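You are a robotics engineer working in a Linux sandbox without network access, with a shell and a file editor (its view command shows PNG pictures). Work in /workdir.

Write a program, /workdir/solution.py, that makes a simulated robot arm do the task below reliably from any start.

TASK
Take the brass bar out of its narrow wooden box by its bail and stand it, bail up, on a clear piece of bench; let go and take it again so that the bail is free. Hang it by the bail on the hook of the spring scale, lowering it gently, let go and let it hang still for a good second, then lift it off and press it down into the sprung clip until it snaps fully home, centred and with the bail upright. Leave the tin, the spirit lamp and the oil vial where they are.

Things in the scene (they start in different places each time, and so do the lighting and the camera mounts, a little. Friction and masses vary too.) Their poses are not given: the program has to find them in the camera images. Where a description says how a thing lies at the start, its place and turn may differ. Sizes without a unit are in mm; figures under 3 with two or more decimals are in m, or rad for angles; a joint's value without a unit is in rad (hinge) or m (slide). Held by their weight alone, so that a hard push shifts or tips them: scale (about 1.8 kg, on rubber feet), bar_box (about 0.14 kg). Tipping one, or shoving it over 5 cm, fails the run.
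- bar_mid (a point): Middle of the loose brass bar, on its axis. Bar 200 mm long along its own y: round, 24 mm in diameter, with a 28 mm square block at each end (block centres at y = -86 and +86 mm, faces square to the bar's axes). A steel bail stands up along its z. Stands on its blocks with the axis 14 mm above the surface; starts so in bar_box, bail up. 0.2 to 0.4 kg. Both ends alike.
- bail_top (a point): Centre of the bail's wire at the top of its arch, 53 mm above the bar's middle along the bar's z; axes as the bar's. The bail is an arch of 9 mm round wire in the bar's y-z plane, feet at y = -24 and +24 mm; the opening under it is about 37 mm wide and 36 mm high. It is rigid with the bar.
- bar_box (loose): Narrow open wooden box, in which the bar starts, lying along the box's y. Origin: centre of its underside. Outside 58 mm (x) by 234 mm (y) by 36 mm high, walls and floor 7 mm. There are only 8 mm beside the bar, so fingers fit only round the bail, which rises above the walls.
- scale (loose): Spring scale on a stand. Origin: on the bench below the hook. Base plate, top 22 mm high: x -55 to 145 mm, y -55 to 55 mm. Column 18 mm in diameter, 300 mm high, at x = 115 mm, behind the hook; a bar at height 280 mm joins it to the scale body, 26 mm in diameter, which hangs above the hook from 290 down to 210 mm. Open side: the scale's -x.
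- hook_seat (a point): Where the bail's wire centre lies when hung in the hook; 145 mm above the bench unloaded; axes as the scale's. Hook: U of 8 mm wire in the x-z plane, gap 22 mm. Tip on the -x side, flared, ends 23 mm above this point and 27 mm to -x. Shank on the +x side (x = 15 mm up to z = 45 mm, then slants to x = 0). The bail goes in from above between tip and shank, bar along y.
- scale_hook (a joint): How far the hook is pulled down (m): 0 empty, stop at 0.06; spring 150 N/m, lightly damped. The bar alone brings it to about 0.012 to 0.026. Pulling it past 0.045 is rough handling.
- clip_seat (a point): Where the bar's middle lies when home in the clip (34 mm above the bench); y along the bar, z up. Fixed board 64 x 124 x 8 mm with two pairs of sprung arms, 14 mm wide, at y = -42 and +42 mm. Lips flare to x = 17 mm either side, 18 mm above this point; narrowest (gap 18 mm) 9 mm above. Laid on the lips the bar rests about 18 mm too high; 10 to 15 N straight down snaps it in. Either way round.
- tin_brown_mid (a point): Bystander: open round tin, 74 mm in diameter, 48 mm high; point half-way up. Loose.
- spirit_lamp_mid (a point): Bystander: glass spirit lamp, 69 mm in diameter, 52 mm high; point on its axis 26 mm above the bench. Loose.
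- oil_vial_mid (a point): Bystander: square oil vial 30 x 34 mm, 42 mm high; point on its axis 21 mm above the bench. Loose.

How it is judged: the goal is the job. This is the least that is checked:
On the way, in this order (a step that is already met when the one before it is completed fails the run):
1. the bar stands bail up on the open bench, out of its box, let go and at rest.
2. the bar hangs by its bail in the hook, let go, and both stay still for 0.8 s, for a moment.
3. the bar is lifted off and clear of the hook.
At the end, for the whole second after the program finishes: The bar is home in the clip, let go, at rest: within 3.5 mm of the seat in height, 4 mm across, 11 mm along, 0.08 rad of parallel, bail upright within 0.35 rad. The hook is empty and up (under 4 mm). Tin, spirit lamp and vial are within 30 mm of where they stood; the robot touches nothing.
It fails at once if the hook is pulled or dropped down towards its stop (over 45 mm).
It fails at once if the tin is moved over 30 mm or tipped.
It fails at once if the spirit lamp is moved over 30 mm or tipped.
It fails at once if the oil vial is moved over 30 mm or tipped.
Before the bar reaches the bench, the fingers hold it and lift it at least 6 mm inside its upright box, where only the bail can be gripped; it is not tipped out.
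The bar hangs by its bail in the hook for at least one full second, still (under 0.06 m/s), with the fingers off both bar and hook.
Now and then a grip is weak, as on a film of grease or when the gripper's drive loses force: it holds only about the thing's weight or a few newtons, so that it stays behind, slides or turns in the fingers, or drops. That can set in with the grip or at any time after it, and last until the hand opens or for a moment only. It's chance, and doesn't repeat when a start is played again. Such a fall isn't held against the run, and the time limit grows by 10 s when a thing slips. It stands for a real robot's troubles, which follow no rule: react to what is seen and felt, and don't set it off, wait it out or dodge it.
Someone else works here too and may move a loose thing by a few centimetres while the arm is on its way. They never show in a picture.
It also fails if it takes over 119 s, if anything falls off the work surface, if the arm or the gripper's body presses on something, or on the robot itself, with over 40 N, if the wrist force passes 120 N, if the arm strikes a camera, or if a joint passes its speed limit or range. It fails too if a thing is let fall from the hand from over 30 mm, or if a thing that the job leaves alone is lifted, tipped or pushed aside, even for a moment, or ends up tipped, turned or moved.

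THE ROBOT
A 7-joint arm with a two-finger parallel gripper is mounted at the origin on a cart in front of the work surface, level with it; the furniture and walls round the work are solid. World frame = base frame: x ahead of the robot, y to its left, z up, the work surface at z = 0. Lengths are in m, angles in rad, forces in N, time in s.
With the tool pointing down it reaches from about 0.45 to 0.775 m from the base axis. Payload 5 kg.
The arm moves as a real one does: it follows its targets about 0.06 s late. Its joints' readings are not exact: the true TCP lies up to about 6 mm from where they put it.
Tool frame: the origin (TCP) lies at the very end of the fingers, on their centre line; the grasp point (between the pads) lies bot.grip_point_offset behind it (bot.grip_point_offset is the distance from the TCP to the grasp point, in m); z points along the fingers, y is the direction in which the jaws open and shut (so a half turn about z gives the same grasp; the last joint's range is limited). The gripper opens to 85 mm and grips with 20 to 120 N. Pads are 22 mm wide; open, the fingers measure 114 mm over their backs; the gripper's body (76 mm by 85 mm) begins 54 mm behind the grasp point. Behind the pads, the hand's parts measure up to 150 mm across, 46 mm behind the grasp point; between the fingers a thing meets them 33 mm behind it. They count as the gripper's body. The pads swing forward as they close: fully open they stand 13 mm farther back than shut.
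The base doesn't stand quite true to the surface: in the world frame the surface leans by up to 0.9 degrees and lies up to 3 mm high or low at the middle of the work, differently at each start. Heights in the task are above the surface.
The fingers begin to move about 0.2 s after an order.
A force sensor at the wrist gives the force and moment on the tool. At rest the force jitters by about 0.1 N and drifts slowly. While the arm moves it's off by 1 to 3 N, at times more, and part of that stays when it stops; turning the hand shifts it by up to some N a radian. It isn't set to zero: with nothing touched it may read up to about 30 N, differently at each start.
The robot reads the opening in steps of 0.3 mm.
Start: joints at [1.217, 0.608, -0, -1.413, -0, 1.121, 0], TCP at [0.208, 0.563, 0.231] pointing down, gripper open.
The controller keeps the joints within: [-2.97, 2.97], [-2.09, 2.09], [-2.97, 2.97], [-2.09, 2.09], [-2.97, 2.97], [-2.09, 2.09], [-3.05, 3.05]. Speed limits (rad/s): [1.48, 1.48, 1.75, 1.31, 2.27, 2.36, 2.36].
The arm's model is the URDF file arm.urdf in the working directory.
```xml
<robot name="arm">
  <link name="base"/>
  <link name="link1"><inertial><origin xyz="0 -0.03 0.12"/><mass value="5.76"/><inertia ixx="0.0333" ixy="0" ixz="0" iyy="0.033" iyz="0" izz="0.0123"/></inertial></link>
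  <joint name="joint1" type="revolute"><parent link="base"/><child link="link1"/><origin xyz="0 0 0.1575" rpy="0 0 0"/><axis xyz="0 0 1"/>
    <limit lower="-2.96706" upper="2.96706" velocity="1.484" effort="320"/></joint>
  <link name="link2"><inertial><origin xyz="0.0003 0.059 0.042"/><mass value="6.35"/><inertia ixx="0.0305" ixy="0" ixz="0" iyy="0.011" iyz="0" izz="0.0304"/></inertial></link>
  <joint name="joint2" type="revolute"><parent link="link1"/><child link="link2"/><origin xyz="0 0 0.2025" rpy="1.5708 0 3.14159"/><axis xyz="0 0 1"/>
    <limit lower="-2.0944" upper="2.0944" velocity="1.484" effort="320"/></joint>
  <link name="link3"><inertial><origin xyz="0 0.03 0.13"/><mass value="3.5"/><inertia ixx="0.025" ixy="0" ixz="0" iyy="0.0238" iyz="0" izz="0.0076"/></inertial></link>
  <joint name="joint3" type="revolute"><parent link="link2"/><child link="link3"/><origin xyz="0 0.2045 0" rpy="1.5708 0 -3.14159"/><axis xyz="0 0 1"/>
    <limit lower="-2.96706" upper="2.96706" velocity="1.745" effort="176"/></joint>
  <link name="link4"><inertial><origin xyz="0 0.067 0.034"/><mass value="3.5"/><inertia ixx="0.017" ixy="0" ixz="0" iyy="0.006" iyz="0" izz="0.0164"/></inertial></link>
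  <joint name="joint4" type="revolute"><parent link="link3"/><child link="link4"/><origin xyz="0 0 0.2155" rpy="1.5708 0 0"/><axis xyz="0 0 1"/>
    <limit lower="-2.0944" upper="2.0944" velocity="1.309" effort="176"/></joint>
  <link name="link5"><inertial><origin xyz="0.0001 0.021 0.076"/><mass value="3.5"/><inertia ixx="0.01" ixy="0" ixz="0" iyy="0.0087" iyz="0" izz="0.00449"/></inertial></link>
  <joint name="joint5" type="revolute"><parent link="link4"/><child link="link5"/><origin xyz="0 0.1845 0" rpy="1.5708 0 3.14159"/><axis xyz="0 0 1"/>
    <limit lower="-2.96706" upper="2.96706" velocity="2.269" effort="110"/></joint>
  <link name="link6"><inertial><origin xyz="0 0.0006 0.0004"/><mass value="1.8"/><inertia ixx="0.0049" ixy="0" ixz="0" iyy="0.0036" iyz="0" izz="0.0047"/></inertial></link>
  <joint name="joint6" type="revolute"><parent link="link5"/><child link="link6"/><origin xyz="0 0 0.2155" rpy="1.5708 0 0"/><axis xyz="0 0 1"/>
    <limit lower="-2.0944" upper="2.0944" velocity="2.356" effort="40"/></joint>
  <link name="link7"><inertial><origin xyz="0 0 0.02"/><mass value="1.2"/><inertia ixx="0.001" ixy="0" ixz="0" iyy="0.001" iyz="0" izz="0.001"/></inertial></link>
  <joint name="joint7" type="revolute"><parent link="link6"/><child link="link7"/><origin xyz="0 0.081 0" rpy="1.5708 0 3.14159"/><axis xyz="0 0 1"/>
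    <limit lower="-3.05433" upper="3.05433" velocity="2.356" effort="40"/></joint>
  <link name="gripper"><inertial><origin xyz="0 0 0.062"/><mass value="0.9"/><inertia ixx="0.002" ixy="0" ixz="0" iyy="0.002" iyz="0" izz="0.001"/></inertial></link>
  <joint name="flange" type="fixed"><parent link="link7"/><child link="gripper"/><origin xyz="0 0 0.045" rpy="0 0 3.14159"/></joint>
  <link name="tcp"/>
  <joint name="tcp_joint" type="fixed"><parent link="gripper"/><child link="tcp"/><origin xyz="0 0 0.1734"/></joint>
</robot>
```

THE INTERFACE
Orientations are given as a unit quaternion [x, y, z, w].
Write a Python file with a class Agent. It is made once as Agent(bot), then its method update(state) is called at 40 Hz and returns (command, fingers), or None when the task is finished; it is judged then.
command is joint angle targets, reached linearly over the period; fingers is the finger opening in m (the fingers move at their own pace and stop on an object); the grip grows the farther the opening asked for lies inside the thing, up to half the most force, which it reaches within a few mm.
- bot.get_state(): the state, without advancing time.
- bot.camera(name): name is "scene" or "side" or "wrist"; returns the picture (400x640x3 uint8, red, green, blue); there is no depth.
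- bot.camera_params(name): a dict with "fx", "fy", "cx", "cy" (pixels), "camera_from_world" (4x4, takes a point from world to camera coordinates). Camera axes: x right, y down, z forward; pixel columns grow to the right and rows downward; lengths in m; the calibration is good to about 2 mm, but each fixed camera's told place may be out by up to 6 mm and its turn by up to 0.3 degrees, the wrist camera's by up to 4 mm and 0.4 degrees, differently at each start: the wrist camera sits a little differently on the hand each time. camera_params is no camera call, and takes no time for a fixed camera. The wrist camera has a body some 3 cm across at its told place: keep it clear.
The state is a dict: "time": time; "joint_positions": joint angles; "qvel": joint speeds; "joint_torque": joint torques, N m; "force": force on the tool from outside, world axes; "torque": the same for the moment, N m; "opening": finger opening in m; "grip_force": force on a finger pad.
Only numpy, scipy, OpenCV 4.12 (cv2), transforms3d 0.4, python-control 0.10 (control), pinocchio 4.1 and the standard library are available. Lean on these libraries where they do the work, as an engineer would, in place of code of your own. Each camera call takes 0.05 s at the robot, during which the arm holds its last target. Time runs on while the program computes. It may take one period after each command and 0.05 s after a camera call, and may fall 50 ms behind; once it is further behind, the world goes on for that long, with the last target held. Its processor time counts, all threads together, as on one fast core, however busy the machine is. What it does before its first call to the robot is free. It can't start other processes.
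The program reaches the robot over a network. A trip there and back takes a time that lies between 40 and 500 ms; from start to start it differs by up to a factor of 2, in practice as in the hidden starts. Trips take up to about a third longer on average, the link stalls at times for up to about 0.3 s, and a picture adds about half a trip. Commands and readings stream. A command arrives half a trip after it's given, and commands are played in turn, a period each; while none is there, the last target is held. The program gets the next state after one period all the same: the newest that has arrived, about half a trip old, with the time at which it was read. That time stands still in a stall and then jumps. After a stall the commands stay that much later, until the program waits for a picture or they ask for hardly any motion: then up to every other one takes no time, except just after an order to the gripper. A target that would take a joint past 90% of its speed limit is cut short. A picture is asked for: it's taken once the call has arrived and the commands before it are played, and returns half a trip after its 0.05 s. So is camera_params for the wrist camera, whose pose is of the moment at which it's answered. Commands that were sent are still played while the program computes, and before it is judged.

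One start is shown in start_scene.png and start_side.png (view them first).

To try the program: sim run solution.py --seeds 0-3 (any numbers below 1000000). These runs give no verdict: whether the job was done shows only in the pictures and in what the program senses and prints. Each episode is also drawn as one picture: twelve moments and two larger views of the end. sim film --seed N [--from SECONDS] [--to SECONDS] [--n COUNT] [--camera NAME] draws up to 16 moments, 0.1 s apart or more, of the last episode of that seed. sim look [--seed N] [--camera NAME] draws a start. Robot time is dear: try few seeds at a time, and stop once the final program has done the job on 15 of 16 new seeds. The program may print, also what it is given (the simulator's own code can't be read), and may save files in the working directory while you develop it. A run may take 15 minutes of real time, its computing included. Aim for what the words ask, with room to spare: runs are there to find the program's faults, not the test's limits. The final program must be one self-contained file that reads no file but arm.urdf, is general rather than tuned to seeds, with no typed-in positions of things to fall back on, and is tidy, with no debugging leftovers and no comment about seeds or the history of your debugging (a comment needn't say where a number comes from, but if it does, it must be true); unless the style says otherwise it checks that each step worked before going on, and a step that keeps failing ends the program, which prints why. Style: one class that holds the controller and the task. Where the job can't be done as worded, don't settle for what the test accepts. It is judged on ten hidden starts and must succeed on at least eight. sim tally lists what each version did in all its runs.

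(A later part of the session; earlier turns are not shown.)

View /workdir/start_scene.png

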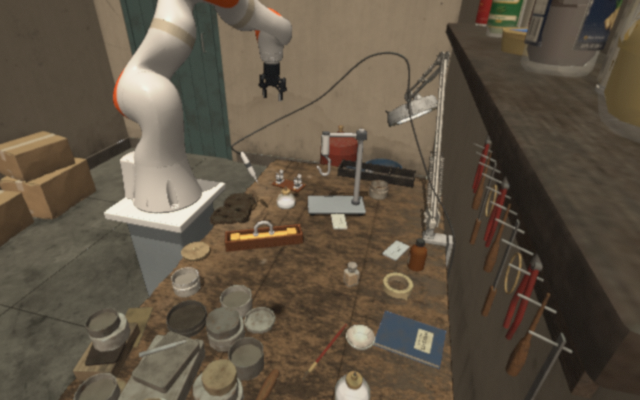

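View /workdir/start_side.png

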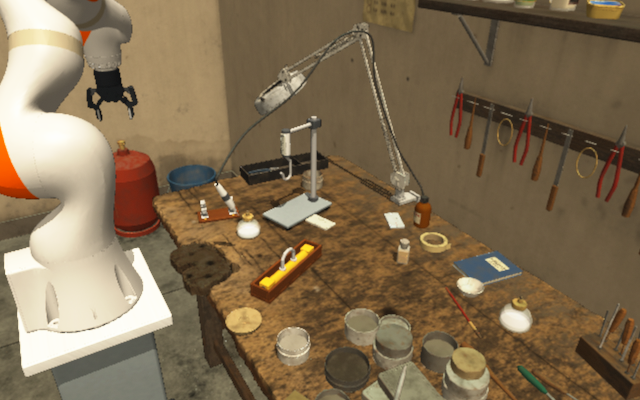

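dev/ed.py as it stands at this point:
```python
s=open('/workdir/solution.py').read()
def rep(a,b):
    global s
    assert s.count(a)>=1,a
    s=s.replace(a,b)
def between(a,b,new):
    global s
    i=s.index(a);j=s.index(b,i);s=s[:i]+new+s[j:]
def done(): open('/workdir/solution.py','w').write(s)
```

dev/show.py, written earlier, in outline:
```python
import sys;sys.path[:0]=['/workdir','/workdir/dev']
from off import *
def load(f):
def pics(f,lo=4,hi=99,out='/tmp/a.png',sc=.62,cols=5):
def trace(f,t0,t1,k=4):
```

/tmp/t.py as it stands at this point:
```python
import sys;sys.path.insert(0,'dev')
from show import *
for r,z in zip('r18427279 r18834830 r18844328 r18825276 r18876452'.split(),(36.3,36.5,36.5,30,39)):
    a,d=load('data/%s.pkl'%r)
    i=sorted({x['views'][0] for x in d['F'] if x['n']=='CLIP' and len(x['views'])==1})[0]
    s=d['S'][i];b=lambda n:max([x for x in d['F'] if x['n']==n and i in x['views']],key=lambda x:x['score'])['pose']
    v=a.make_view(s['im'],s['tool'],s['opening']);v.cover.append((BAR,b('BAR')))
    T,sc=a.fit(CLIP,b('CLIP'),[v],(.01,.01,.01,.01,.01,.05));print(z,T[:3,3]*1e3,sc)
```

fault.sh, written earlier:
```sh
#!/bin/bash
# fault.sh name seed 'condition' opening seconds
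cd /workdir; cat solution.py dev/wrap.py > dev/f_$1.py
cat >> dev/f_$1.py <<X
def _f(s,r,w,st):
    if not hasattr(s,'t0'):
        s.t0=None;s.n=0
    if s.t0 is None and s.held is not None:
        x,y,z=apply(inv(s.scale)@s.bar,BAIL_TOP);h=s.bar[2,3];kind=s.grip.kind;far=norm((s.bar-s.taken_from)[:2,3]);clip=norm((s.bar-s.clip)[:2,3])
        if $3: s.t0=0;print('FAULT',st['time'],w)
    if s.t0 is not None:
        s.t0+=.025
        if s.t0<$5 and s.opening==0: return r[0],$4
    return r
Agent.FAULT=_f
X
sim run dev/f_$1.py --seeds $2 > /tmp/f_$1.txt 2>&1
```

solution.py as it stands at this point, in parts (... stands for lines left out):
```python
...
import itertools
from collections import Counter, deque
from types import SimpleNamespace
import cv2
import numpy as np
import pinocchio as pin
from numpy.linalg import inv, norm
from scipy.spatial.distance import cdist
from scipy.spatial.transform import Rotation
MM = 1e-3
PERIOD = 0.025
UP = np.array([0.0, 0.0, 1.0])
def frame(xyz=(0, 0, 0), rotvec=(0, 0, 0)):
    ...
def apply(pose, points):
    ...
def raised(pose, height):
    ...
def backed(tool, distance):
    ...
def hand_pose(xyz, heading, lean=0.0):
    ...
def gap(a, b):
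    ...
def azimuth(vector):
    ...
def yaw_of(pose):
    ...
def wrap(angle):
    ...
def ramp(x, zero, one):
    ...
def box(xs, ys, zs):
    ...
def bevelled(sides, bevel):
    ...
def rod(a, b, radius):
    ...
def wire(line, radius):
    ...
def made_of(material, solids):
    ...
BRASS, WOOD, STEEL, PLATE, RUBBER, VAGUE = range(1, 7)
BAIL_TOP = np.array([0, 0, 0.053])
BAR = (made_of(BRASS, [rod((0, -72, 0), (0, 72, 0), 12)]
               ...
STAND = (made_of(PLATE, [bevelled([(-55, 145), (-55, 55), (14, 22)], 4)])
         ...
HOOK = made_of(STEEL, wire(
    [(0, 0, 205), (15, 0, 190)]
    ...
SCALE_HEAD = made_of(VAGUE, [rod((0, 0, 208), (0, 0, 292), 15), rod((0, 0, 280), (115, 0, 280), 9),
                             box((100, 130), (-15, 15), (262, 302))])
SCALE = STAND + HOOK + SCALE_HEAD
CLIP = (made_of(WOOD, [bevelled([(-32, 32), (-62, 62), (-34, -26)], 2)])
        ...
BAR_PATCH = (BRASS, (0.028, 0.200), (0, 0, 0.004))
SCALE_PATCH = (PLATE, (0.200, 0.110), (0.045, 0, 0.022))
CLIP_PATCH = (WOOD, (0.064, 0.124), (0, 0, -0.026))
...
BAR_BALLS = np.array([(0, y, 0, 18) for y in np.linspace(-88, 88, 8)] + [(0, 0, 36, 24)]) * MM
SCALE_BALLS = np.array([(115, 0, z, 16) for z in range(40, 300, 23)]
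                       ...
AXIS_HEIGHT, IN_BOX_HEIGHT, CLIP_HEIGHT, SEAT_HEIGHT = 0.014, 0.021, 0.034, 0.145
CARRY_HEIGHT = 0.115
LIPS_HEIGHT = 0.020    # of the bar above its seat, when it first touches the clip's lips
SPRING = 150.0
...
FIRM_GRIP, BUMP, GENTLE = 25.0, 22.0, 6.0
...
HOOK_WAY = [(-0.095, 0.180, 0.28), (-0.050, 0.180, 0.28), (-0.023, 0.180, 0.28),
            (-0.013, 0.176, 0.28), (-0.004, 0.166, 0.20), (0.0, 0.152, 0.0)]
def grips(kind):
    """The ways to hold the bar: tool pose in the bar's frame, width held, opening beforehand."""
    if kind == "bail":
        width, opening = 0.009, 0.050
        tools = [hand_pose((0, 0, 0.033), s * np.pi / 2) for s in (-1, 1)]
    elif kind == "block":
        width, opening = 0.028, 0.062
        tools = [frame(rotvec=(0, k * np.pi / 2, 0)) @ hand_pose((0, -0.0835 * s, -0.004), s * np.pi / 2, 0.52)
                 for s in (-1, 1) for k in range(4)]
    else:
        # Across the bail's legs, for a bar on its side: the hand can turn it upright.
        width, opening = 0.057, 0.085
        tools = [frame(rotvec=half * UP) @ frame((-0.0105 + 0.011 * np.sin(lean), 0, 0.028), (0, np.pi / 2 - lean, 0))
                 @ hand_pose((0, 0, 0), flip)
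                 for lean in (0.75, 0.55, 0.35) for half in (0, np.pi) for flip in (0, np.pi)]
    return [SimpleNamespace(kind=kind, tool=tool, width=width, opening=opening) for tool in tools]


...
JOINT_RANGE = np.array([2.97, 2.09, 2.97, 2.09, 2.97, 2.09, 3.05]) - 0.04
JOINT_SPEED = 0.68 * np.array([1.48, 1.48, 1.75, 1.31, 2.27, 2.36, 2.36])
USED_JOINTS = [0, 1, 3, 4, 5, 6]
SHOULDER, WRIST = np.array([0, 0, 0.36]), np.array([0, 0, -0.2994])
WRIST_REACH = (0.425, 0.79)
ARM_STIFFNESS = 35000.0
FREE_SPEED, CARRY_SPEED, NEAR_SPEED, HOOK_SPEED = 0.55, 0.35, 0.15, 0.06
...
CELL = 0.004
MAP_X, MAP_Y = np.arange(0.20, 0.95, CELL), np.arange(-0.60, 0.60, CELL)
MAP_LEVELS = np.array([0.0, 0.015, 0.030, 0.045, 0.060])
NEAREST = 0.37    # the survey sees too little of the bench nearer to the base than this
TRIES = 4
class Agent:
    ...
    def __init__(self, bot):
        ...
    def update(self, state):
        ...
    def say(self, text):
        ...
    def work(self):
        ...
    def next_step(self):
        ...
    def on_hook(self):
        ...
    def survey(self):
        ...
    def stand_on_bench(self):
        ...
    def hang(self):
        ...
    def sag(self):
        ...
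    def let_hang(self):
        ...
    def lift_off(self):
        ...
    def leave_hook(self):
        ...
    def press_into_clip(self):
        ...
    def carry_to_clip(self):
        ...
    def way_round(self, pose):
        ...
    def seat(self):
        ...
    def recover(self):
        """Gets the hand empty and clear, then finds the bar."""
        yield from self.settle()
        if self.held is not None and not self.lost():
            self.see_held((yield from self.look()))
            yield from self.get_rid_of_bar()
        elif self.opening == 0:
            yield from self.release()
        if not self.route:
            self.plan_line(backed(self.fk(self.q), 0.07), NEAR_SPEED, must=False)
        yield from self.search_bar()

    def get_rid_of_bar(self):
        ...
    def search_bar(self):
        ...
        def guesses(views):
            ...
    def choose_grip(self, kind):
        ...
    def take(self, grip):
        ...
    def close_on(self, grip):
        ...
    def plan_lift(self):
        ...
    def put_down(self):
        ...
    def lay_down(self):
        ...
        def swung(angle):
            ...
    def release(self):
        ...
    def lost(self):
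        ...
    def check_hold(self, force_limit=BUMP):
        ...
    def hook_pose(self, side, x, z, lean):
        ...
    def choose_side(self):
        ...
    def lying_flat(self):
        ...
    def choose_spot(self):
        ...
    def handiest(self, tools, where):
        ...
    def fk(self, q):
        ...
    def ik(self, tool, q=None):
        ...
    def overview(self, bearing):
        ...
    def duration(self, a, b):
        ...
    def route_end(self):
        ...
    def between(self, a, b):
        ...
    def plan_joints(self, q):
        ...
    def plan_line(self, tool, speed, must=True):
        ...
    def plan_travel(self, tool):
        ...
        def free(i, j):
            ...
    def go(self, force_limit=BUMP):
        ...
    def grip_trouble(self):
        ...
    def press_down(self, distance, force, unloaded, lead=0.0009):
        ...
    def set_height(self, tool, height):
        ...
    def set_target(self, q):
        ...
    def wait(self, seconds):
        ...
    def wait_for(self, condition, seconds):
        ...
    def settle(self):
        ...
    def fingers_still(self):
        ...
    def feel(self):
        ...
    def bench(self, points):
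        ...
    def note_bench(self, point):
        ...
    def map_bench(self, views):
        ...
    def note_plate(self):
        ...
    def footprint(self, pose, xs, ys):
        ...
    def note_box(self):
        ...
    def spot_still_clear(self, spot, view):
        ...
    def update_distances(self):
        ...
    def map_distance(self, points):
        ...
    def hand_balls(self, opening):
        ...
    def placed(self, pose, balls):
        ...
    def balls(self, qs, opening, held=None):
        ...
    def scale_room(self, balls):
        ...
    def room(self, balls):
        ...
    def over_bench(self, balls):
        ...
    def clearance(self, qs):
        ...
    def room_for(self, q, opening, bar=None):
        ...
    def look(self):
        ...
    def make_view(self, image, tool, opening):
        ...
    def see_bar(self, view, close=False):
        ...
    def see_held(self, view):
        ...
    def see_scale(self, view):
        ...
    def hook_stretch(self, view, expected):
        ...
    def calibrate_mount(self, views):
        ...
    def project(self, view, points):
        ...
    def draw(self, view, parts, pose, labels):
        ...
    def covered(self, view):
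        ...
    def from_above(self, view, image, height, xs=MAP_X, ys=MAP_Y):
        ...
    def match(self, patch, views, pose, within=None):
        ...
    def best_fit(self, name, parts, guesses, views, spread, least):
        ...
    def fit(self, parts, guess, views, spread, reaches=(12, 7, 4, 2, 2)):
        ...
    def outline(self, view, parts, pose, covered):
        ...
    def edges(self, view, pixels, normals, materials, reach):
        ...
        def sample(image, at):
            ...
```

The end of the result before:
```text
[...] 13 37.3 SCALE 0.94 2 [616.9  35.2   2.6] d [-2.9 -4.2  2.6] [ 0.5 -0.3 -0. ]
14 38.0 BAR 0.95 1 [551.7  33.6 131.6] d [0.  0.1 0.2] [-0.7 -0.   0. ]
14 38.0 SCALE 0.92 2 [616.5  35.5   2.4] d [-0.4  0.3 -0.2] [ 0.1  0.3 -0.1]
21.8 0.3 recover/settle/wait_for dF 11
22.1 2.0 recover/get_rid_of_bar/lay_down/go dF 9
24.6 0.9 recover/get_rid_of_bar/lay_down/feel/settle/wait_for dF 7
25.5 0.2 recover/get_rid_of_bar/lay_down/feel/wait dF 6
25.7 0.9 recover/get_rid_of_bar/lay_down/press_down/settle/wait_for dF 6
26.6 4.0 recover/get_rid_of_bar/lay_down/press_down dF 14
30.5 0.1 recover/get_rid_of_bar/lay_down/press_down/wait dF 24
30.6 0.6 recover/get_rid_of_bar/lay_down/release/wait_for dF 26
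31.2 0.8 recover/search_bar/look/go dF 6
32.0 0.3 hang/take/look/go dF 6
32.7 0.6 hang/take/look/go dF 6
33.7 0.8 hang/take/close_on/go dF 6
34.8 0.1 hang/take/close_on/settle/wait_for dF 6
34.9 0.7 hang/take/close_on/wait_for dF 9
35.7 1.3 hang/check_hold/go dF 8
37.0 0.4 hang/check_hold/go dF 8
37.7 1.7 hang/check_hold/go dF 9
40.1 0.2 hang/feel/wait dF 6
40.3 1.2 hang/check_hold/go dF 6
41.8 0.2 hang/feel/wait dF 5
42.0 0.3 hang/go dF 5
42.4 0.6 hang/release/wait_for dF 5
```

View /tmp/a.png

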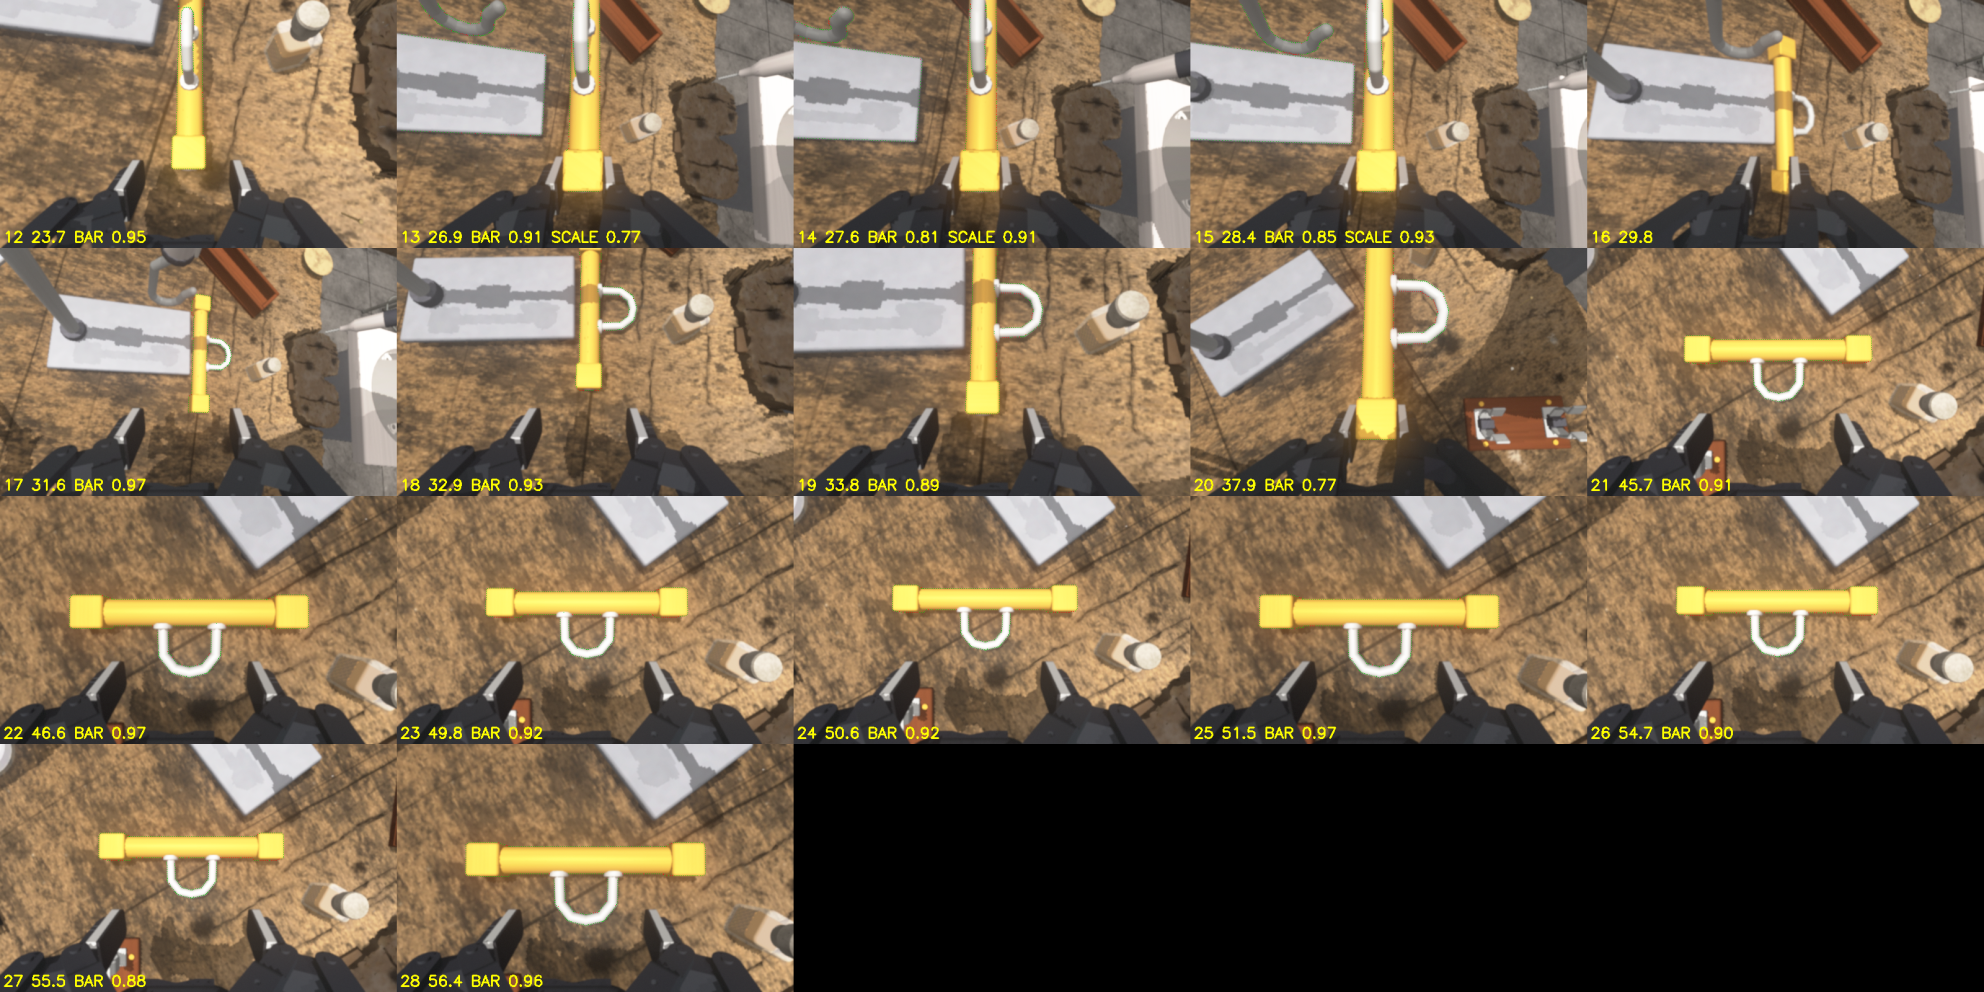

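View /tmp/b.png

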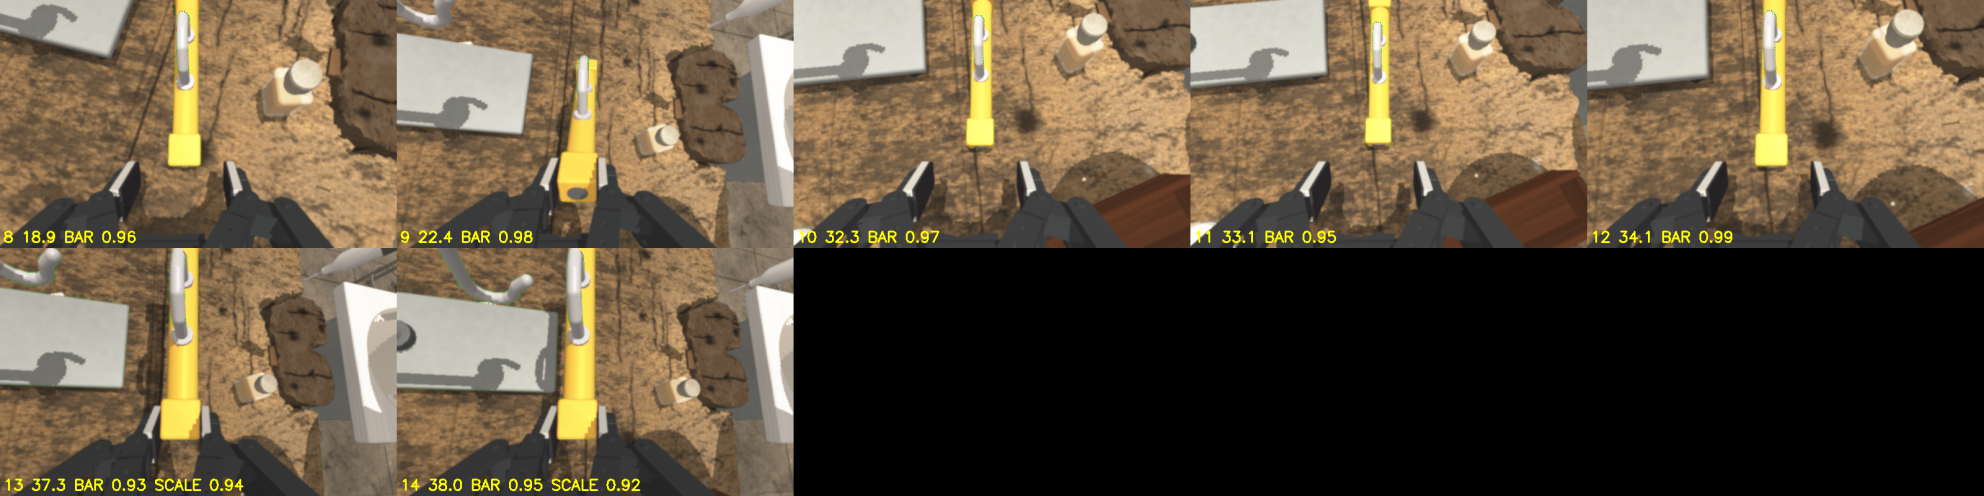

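```bash
cd /workdir; cat > /tmp/e.py <<'E'
import sys;sys.path.insert(0,'dev')
from ed import *
rep("width, opening = 0.057, 0.085","width, opening = 0.055, 0.085")
rep("@ hand_pose((0, 0, 0), flip)","@ hand_pose((0, 0, -0.004), flip)")
rep('''        if self.held is not None and not self.lost():
            self.see_held((yield from self.look()))
            yield from self.get_rid_of_bar()
''','''        view = (yield from self.look()) if self.held is not None and not self.lost() else None
        if view and not self.lost():
            self.see_held(view)
            yield from self.get_rid_of_bar()
''')
done()
E
python /tmp/e.py
dev/fault.sh B 9 "kind=='block' and x>-.04 and abs(y)<.02 and z>.17" .034 .4; dev/fault.sh D 11 "kind=='block' and x>-.008 and abs(y)<.02 and z>.15" .034 .4; dev/fault.sh F 12 "kind=='bail' and s.weighed and clip<.05" .02 .4; dev/fault.sh H 13 "kind=='block' and s.weighed and x<-.012 and abs(y)<.02 and z>.17" .0279 .25; cat /tmp/f_[BDFH].txt
```

```text
seed 9: ran (65.8 s, 1.84 s of it while the program computed)
  peaks (forces smoothed over 0.04 s; joint_speed as a share of its limit): {'wrist_N': 13.3, 'joint_speed': 0.69}; upsets: ['scale was moved 22 mm at 9.9 s']
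  printed:
       4.2 s  found the bar, the scale and the clip
      19.0 s  stood the bar on the bench
    FAULT 28.7667 hang/check_hold/go
      29.2 s  'hang' failed: the grip has weakened
      31.5 s  found the bar again
      43.2 s  stood the bar on the bench
      48.0 s  'stand on bench' failed: there is no clear piece of bench within reach
      50.1 s  found the bar again
      53.4 s  'stand on bench' failed: there is no clear piece of bench within reach
      55.6 s  found the bar again
      58.9 s  'stand on bench' failed: there is no clear piece of bench within reach
      61.1 s  found the bar again
      64.3 s  'stand on bench' failed: there is no clear piece of bench within reach
      64.3 s  giving up: 'stand on bench' has failed 4 times
    data/r19698448.pkl
seed 9 drawn, picture: /workdir/pics/film_24_9.png
1 run
seed 11: ran (63.13 s, 1.34 s of it while the program computed)
  peaks (forces smoothed over 0.04 s; joint_speed as a share of its limit): {'wrist_N': 33.76, 'joint_speed': 0.69}
  printed:
       4.3 s  found the bar, the scale and the clip
      16.6 s  stood the bar on the bench
    FAULT 25.2333 hang/check_hold/go
      25.7 s  'hang' failed: the grip has weakened
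      31.3 s  found the bar again
      33.4 s  the bar has hung still
      42.1 s  lifted the bar off the hook
      49.2 s  stood the bar on the bench
      61.6 s  the bar lies 0.1 mm across, 2.9 mm along and 0.7 mm above the seat
      61.6 s  done: the bar has been weighed and is home in the clip
    data/r19760509.pkl
seed 11 drawn, picture: /workdir/pics/film_25_11.png
1 run
seed 12: ran (88.78 s, 1.68 s of it while the program computed)
  peaks (forces smoothed over 0.04 s; joint_speed as a share of its limit): {'wrist_N': 45.78, 'joint_speed': 0.69}
  printed:
       4.9 s  found the bar, the scale and the clip
      16.1 s  stood the bar on the bench
      30.7 s  hung the bar (2.4 N)
      33.1 s  the bar has hung still
      38.6 s  lifted the bar off the hook
      47.7 s  stood the bar on the bench
    FAULT 54.1667 press_into_clip/carry_to_clip/check_hold/go
      54.7 s  'press into clip' failed: the grip has weakened
      59.7 s  found the bar again
      71.0 s  'stand on bench' failed: a straight move leaves the arm's reach
      72.0 s  found the bar again
      87.2 s  the bar lies 0.1 mm across, -0.1 mm along and 0.4 mm above the seat
      87.2 s  done: the bar has been weighed and is home in the clip
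    data/r19845342.pkl
seed 12 drawn, picture: /workdir/pics/film_26_12.png
1 run
seed 13: ran (60.97 s, 1.15 s of it while the program computed)
  peaks (forces smoothed over 0.04 s; joint_speed as a share of its limit): {'wrist_N': 23.16, 'joint_speed': 0.69}; upsets: ['scale was moved 32 mm at 5.7 s']
  printed:
       4.2 s  found the bar, the scale and the clip
      16.0 s  stood the bar on the bench
      28.2 s  hung the bar (2.9 N)
      30.1 s  the bar has hung still
    FAULT 33.4 lift_off/leave_hook/go
      33.8 s  'lift off' failed: the grip has weakened
      46.0 s  found the bar again
      59.5 s  the bar lies 0.2 mm across, 0.9 mm along and 1.7 mm above the seat
      59.5 s  done: the bar has been weighed and is home in the clip
    data/r19914501.pkl
seed 13 drawn, picture: /workdir/pics/film_27_13.png
1 run
```

```bash
cd /workdir; python dev/show.py pics r19845342 23 45 "'/tmp/a.png'"; python dev/show.py pics r19914501 15 24 "'/tmp/b.png'"; python dev/show.py phases r19914501 | awk '$1>32&&$1<47'; python dev/show.py pics r19760509 9 22 "'/tmp/c.png'"; python -c "
import cv2,numpy as np
cv2.imwrite('/tmp/b.png',np.vstack([cv2.imread('/tmp/b.png'),cv2.imread('/tmp/c.png')]))"
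```

View /tmp/a.png

View /tmp/b.png

```text
24 57.3 BAR 0.65 10 [413.4 137.8  51.5] d [ 0.2  3.9 -6.8] [-161.9    0.5  -76.8]
25 58.7 BAR 0.83 9 [415.1 141.8  56.6] d [ 6.6 -1.  38.6] [-0.5 50.  -1. ]
26 59.7 BAR 0.83 9 [415.1 141.8  56.6] d [ 6.6 -1.  38.6] [-0.5 50.  -1. ]
27 61.1 BAR 0.91 2 [413.1 137.7  51.5] d [ 0.9  0.6 -6.8] [ 0.3  0.3 -0.1]
28 62.3 BAR 0.90 2 [412.8 137.3  51. ] d [ 0.1  0.1 -0.6] [ 0.  -0.3 -0.1]
29 67.0 BAR 0.97 1 [584.1 248.4 110.5] d [ 0.3  0.2 -0.8] [0.2 0.5 0.1]
30 72.0 BAR 0.91 10 [583.2 247.3  13.4] d [-1.   0.1 -0.4] [-0.3 -0.2  0. ]
31 74.7 BAR 0.98 2 [584.4 251.8  15.2] d [4.  2.3 1.9] [-0.7 -0.2 -0. ]
32 75.7 BAR 0.98 2 [584.6 251.5  15.6] d [-0.  -0.3  0.4] [-0.  -0.1 -0. ]
33 79.5 BAR 1.00 1 [468.  208.3 110.4] d [-0.2 -0.3 -1.1] [-0.8  0.2 -0. ]
33 79.5 CLIP 0.91 1 [409.9 138.7  30.8] d [-0.7 -0.4  0.2] [-0.1  0.1 -0.2]
34 80.7 BAR 1.00 1 [409.9 138.5  58.5] d [-0.1 -0.1 -0.3] [ 0.2  0.1 -0.1]
35 87.2 BAR 0.90 2 [410.8 137.7  32.9] d [-0.5 -1.2 -0.2] [-1.4  0.8  0.3]
35 87.2 CLIP 0.99 1 [410.7 137.7  32.5] d [-0.6 -1.1  0. ] [-0.   0.   0.1]
15 29.1 BAR 0.88 2 [617.9 -74.7  71.9] d [-0.  -0.7  0.6] [-0.6  0.1 -0. ]
16 29.6 BAR 0.88 2 [617.8 -75.4  71.4] d [ 0.   0.7 -0.5] [ 0.2 -0.1 -0. ]
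17 30.1 BAR 0.87 2 [617.7 -75.4  71.4] d [ 0. -0. -0.] [ 0.3 -0.   0.1]
18 32.5 BAR 0.85 1 [617.6 -75.9  99. ] d [ 0.  -0.2 -0.7] [-1.1 -0.   0.1]
18 32.5 SCALE 0.96 2 [617.5 -75.5   0.3] d [ 0.   0.5 -0.4] [ 0.1 -0.  -0.1]
19 34.4 BAR 0.94 18 [556.7 -42.5  74.1] d [  1.  -24.3 -58. ] [-40.    1.1  -1.1]
20 35.9 BAR 0.97 1 [517.4 -37.   74.5] d [-0.3 -0.3  0.3] [0.  0.1 0.1]
21 46.0 BAR 0.96 10 [522.1 -23.8   9.8] d [ 0.6  6.9 -1.4] [ 0.2 -0.6 -0.2]
22 47.4 BAR 0.98 2 [526.2 -21.8  16. ] d [-3.1 -3.3  6.2] [-0.2  0.1  0.1]
23 48.3 BAR 0.99 2 [526.3 -22.4  16.4] d [-0.3  0.5  0.4] [-0.   0.1 -0.1]
32.3 1.2 lift_off/leave_hook/go dF 12
33.8 0.2 recover/settle/wait_for dF 29
34.1 1.0 recover/get_rid_of_bar/check_hold/go dF 10
35.6 2.1 recover/get_rid_of_bar/lay_down/go dF 10
38.0 0.9 recover/get_rid_of_bar/lay_down/feel/settle/wait_for dF 9
38.9 0.2 recover/get_rid_of_bar/lay_down/feel/wait dF 8
39.1 0.9 recover/get_rid_of_bar/lay_down/press_down/settle/wait_for dF 8
40.0 4.4 recover/get_rid_of_bar/lay_down/press_down dF 15
44.3 0.1 recover/get_rid_of_bar/lay_down/press_down/wait dF 20
44.4 0.6 recover/get_rid_of_bar/lay_down/release/wait_for dF 24
45.0 0.8 recover/search_bar/look/go dF 9
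45.8 0.9 press_into_clip/take/look/go dF 14
9 23.4 BAR 0.95 1 [502.7  57.5 129.2] d [-0.1  0.1  0.1] [0.1 0.1 0. ]
9 23.4 SCALE 0.90 2 [609.9  83.6  -0.6] d [ 0.5 -3.2 -0.6] [-0.2 -1.2 -0.3]
10 24.2 BAR 0.89 1 [544.8  66.6 126.9] d [ 0.   0.  -0.3] [ 0.1 -0.1  0. ]
10 24.2 SCALE 0.91 2 [609.3  84.4  -1. ] d [-0.5  0.9 -0.4] [0.1 0.1 0.1]
12 28.1 BAR 0.74 10 [608.5  87.3  74.9] d [  5.2   2.7 -25.6] [ 3.3 -2.8  0.2]
13 30.4 BAR 0.74 9 [608.6  85.4  72.8] d [-7.8 -0.5 54.8] [ 1.1 -1.3  0.4]
14 31.3 BAR 0.74 9 [608.6  85.4  72.8] d [-7.8 -0.5 54.8] [ 1.1 -1.3  0.4]
15 32.0 BAR 0.79 2 [605.6  86.5  74.8] d [-2.5  1.9  2. ] [-0.7  1.7 -0.7]
16 32.4 BAR 0.77 2 [605.5  86.5  75.6] d [-0.1  0.   0.8] [-0.2  0.1 -0. ]
17 32.9 BAR 0.80 2 [605.5  86.7  75. ] d [ 0.1  0.2 -0.6] [-0.4 -0.  -0. ]
18 33.4 BAR 0.81 2 [605.5  86.5  75.5] d [-0.1 -0.2  0.5] [-0.2 -0.  -0. ]
19 35.4 BAR 0.89 2 [602.1  87.   72.9] d [-3.2  1.3 -2.7] [-0.2 -0.9  0.5]
20 36.4 BAR 0.86 2 [602.3  86.1  72.1] d [ 0.  -0.9 -0.7] [-0.1  0.  -0.1]
21 39.4 BAR 0.89 1 [607.6  83.7  97.7] d [-0.  -0.5 -0.3] [ 0.4 -0.  -0. ]
21 39.4 SCALE 0.92 2 [603.1  86.7  -2.6] d [-5.3  3.8 -1.6] [0.2 0.5 0.2]
```

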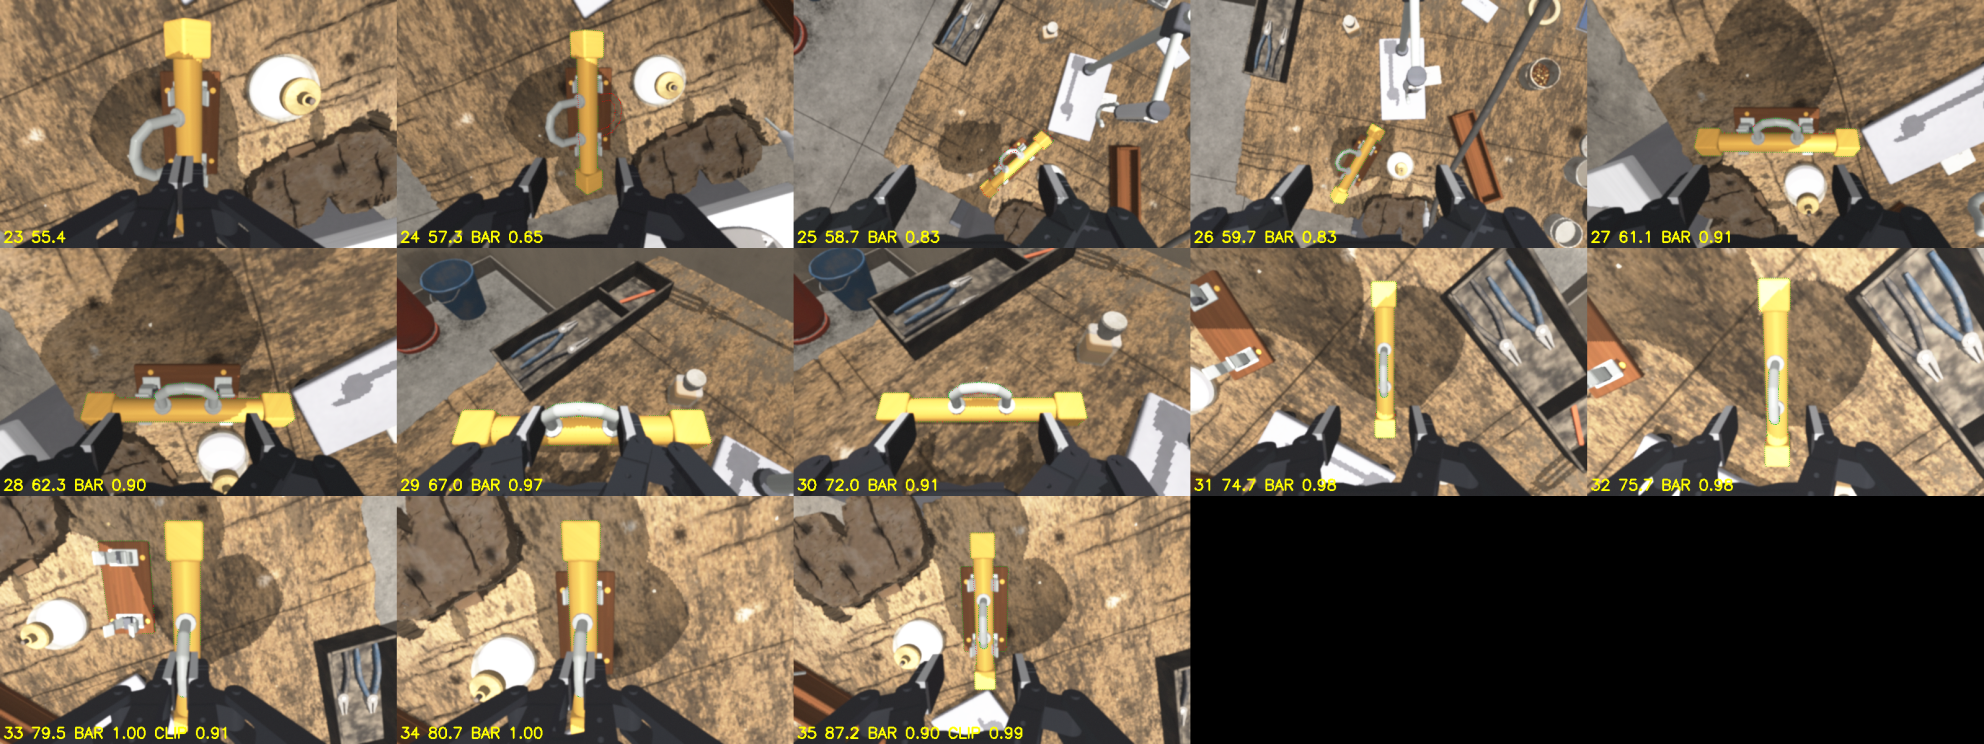

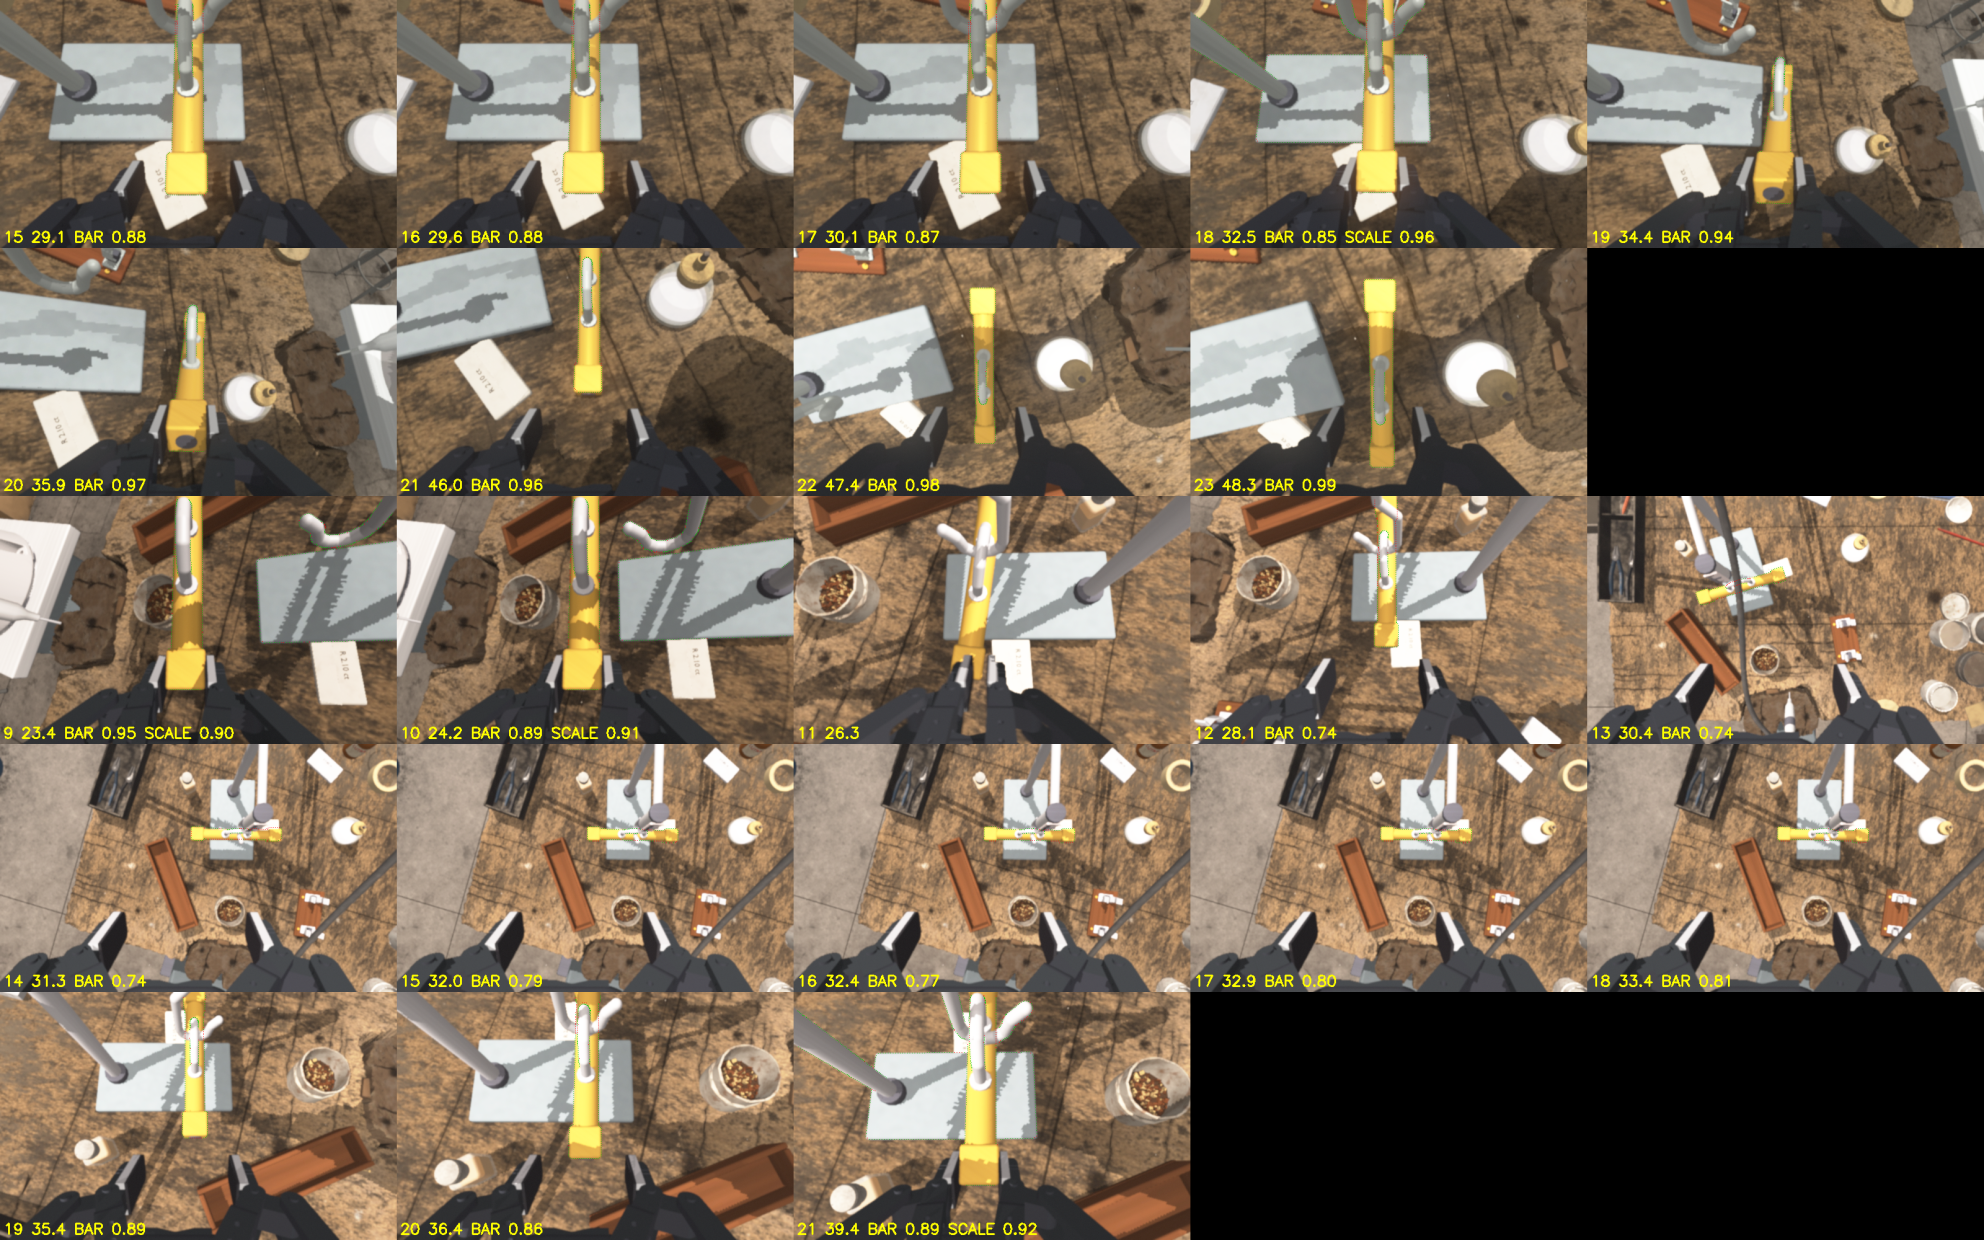

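```bash
cd /workdir; cat > /tmp/t.py <<'E'
import sys;sys.path.insert(0,'dev')
from show import *
for f in sorted(glob.glob('data/r*.pkl'))[1::2]+['data/r19698448.pkl']:
    a,d=load(f);a.obstacles=d['obs'];a.update_distances();a.scale=d['scale'];a.clip=d['clip'];a.bar=frame((.5,0,.1));a.q=a.ik(a.overview(0));r=''
    for w in (False,True):
        a.weighed=w
        for g in a.grips['legs']:
            a.grip=g
            try:a.choose_spot();r+='o'
            except RuntimeError:r+='.'
        r+=' '
    print(f,r)
E
OMP_NUM_THREADS=1 python /tmp/t.py
```

```text
data/r18825276.pkl oooooooo.... oooooooooooo 
data/r18844328.pkl oooooooooooo oooooooooooo 
data/r19134712.pkl oooooooo.... oooooooooooo 
data/r19136432.pkl oooooooooooo oooooooooooo 
data/r19489334.pkl oooooooooooo oooooooooooo 
data/r19614927.pkl oooooooooooo oooooooooooo 
data/r19760509.pkl oooooooo.... oooooooooooo 
data/r19914501.pkl oooooooo.... oooooooooooo 
data/r19698448.pkl oooooooo.... oooooooooooo
```

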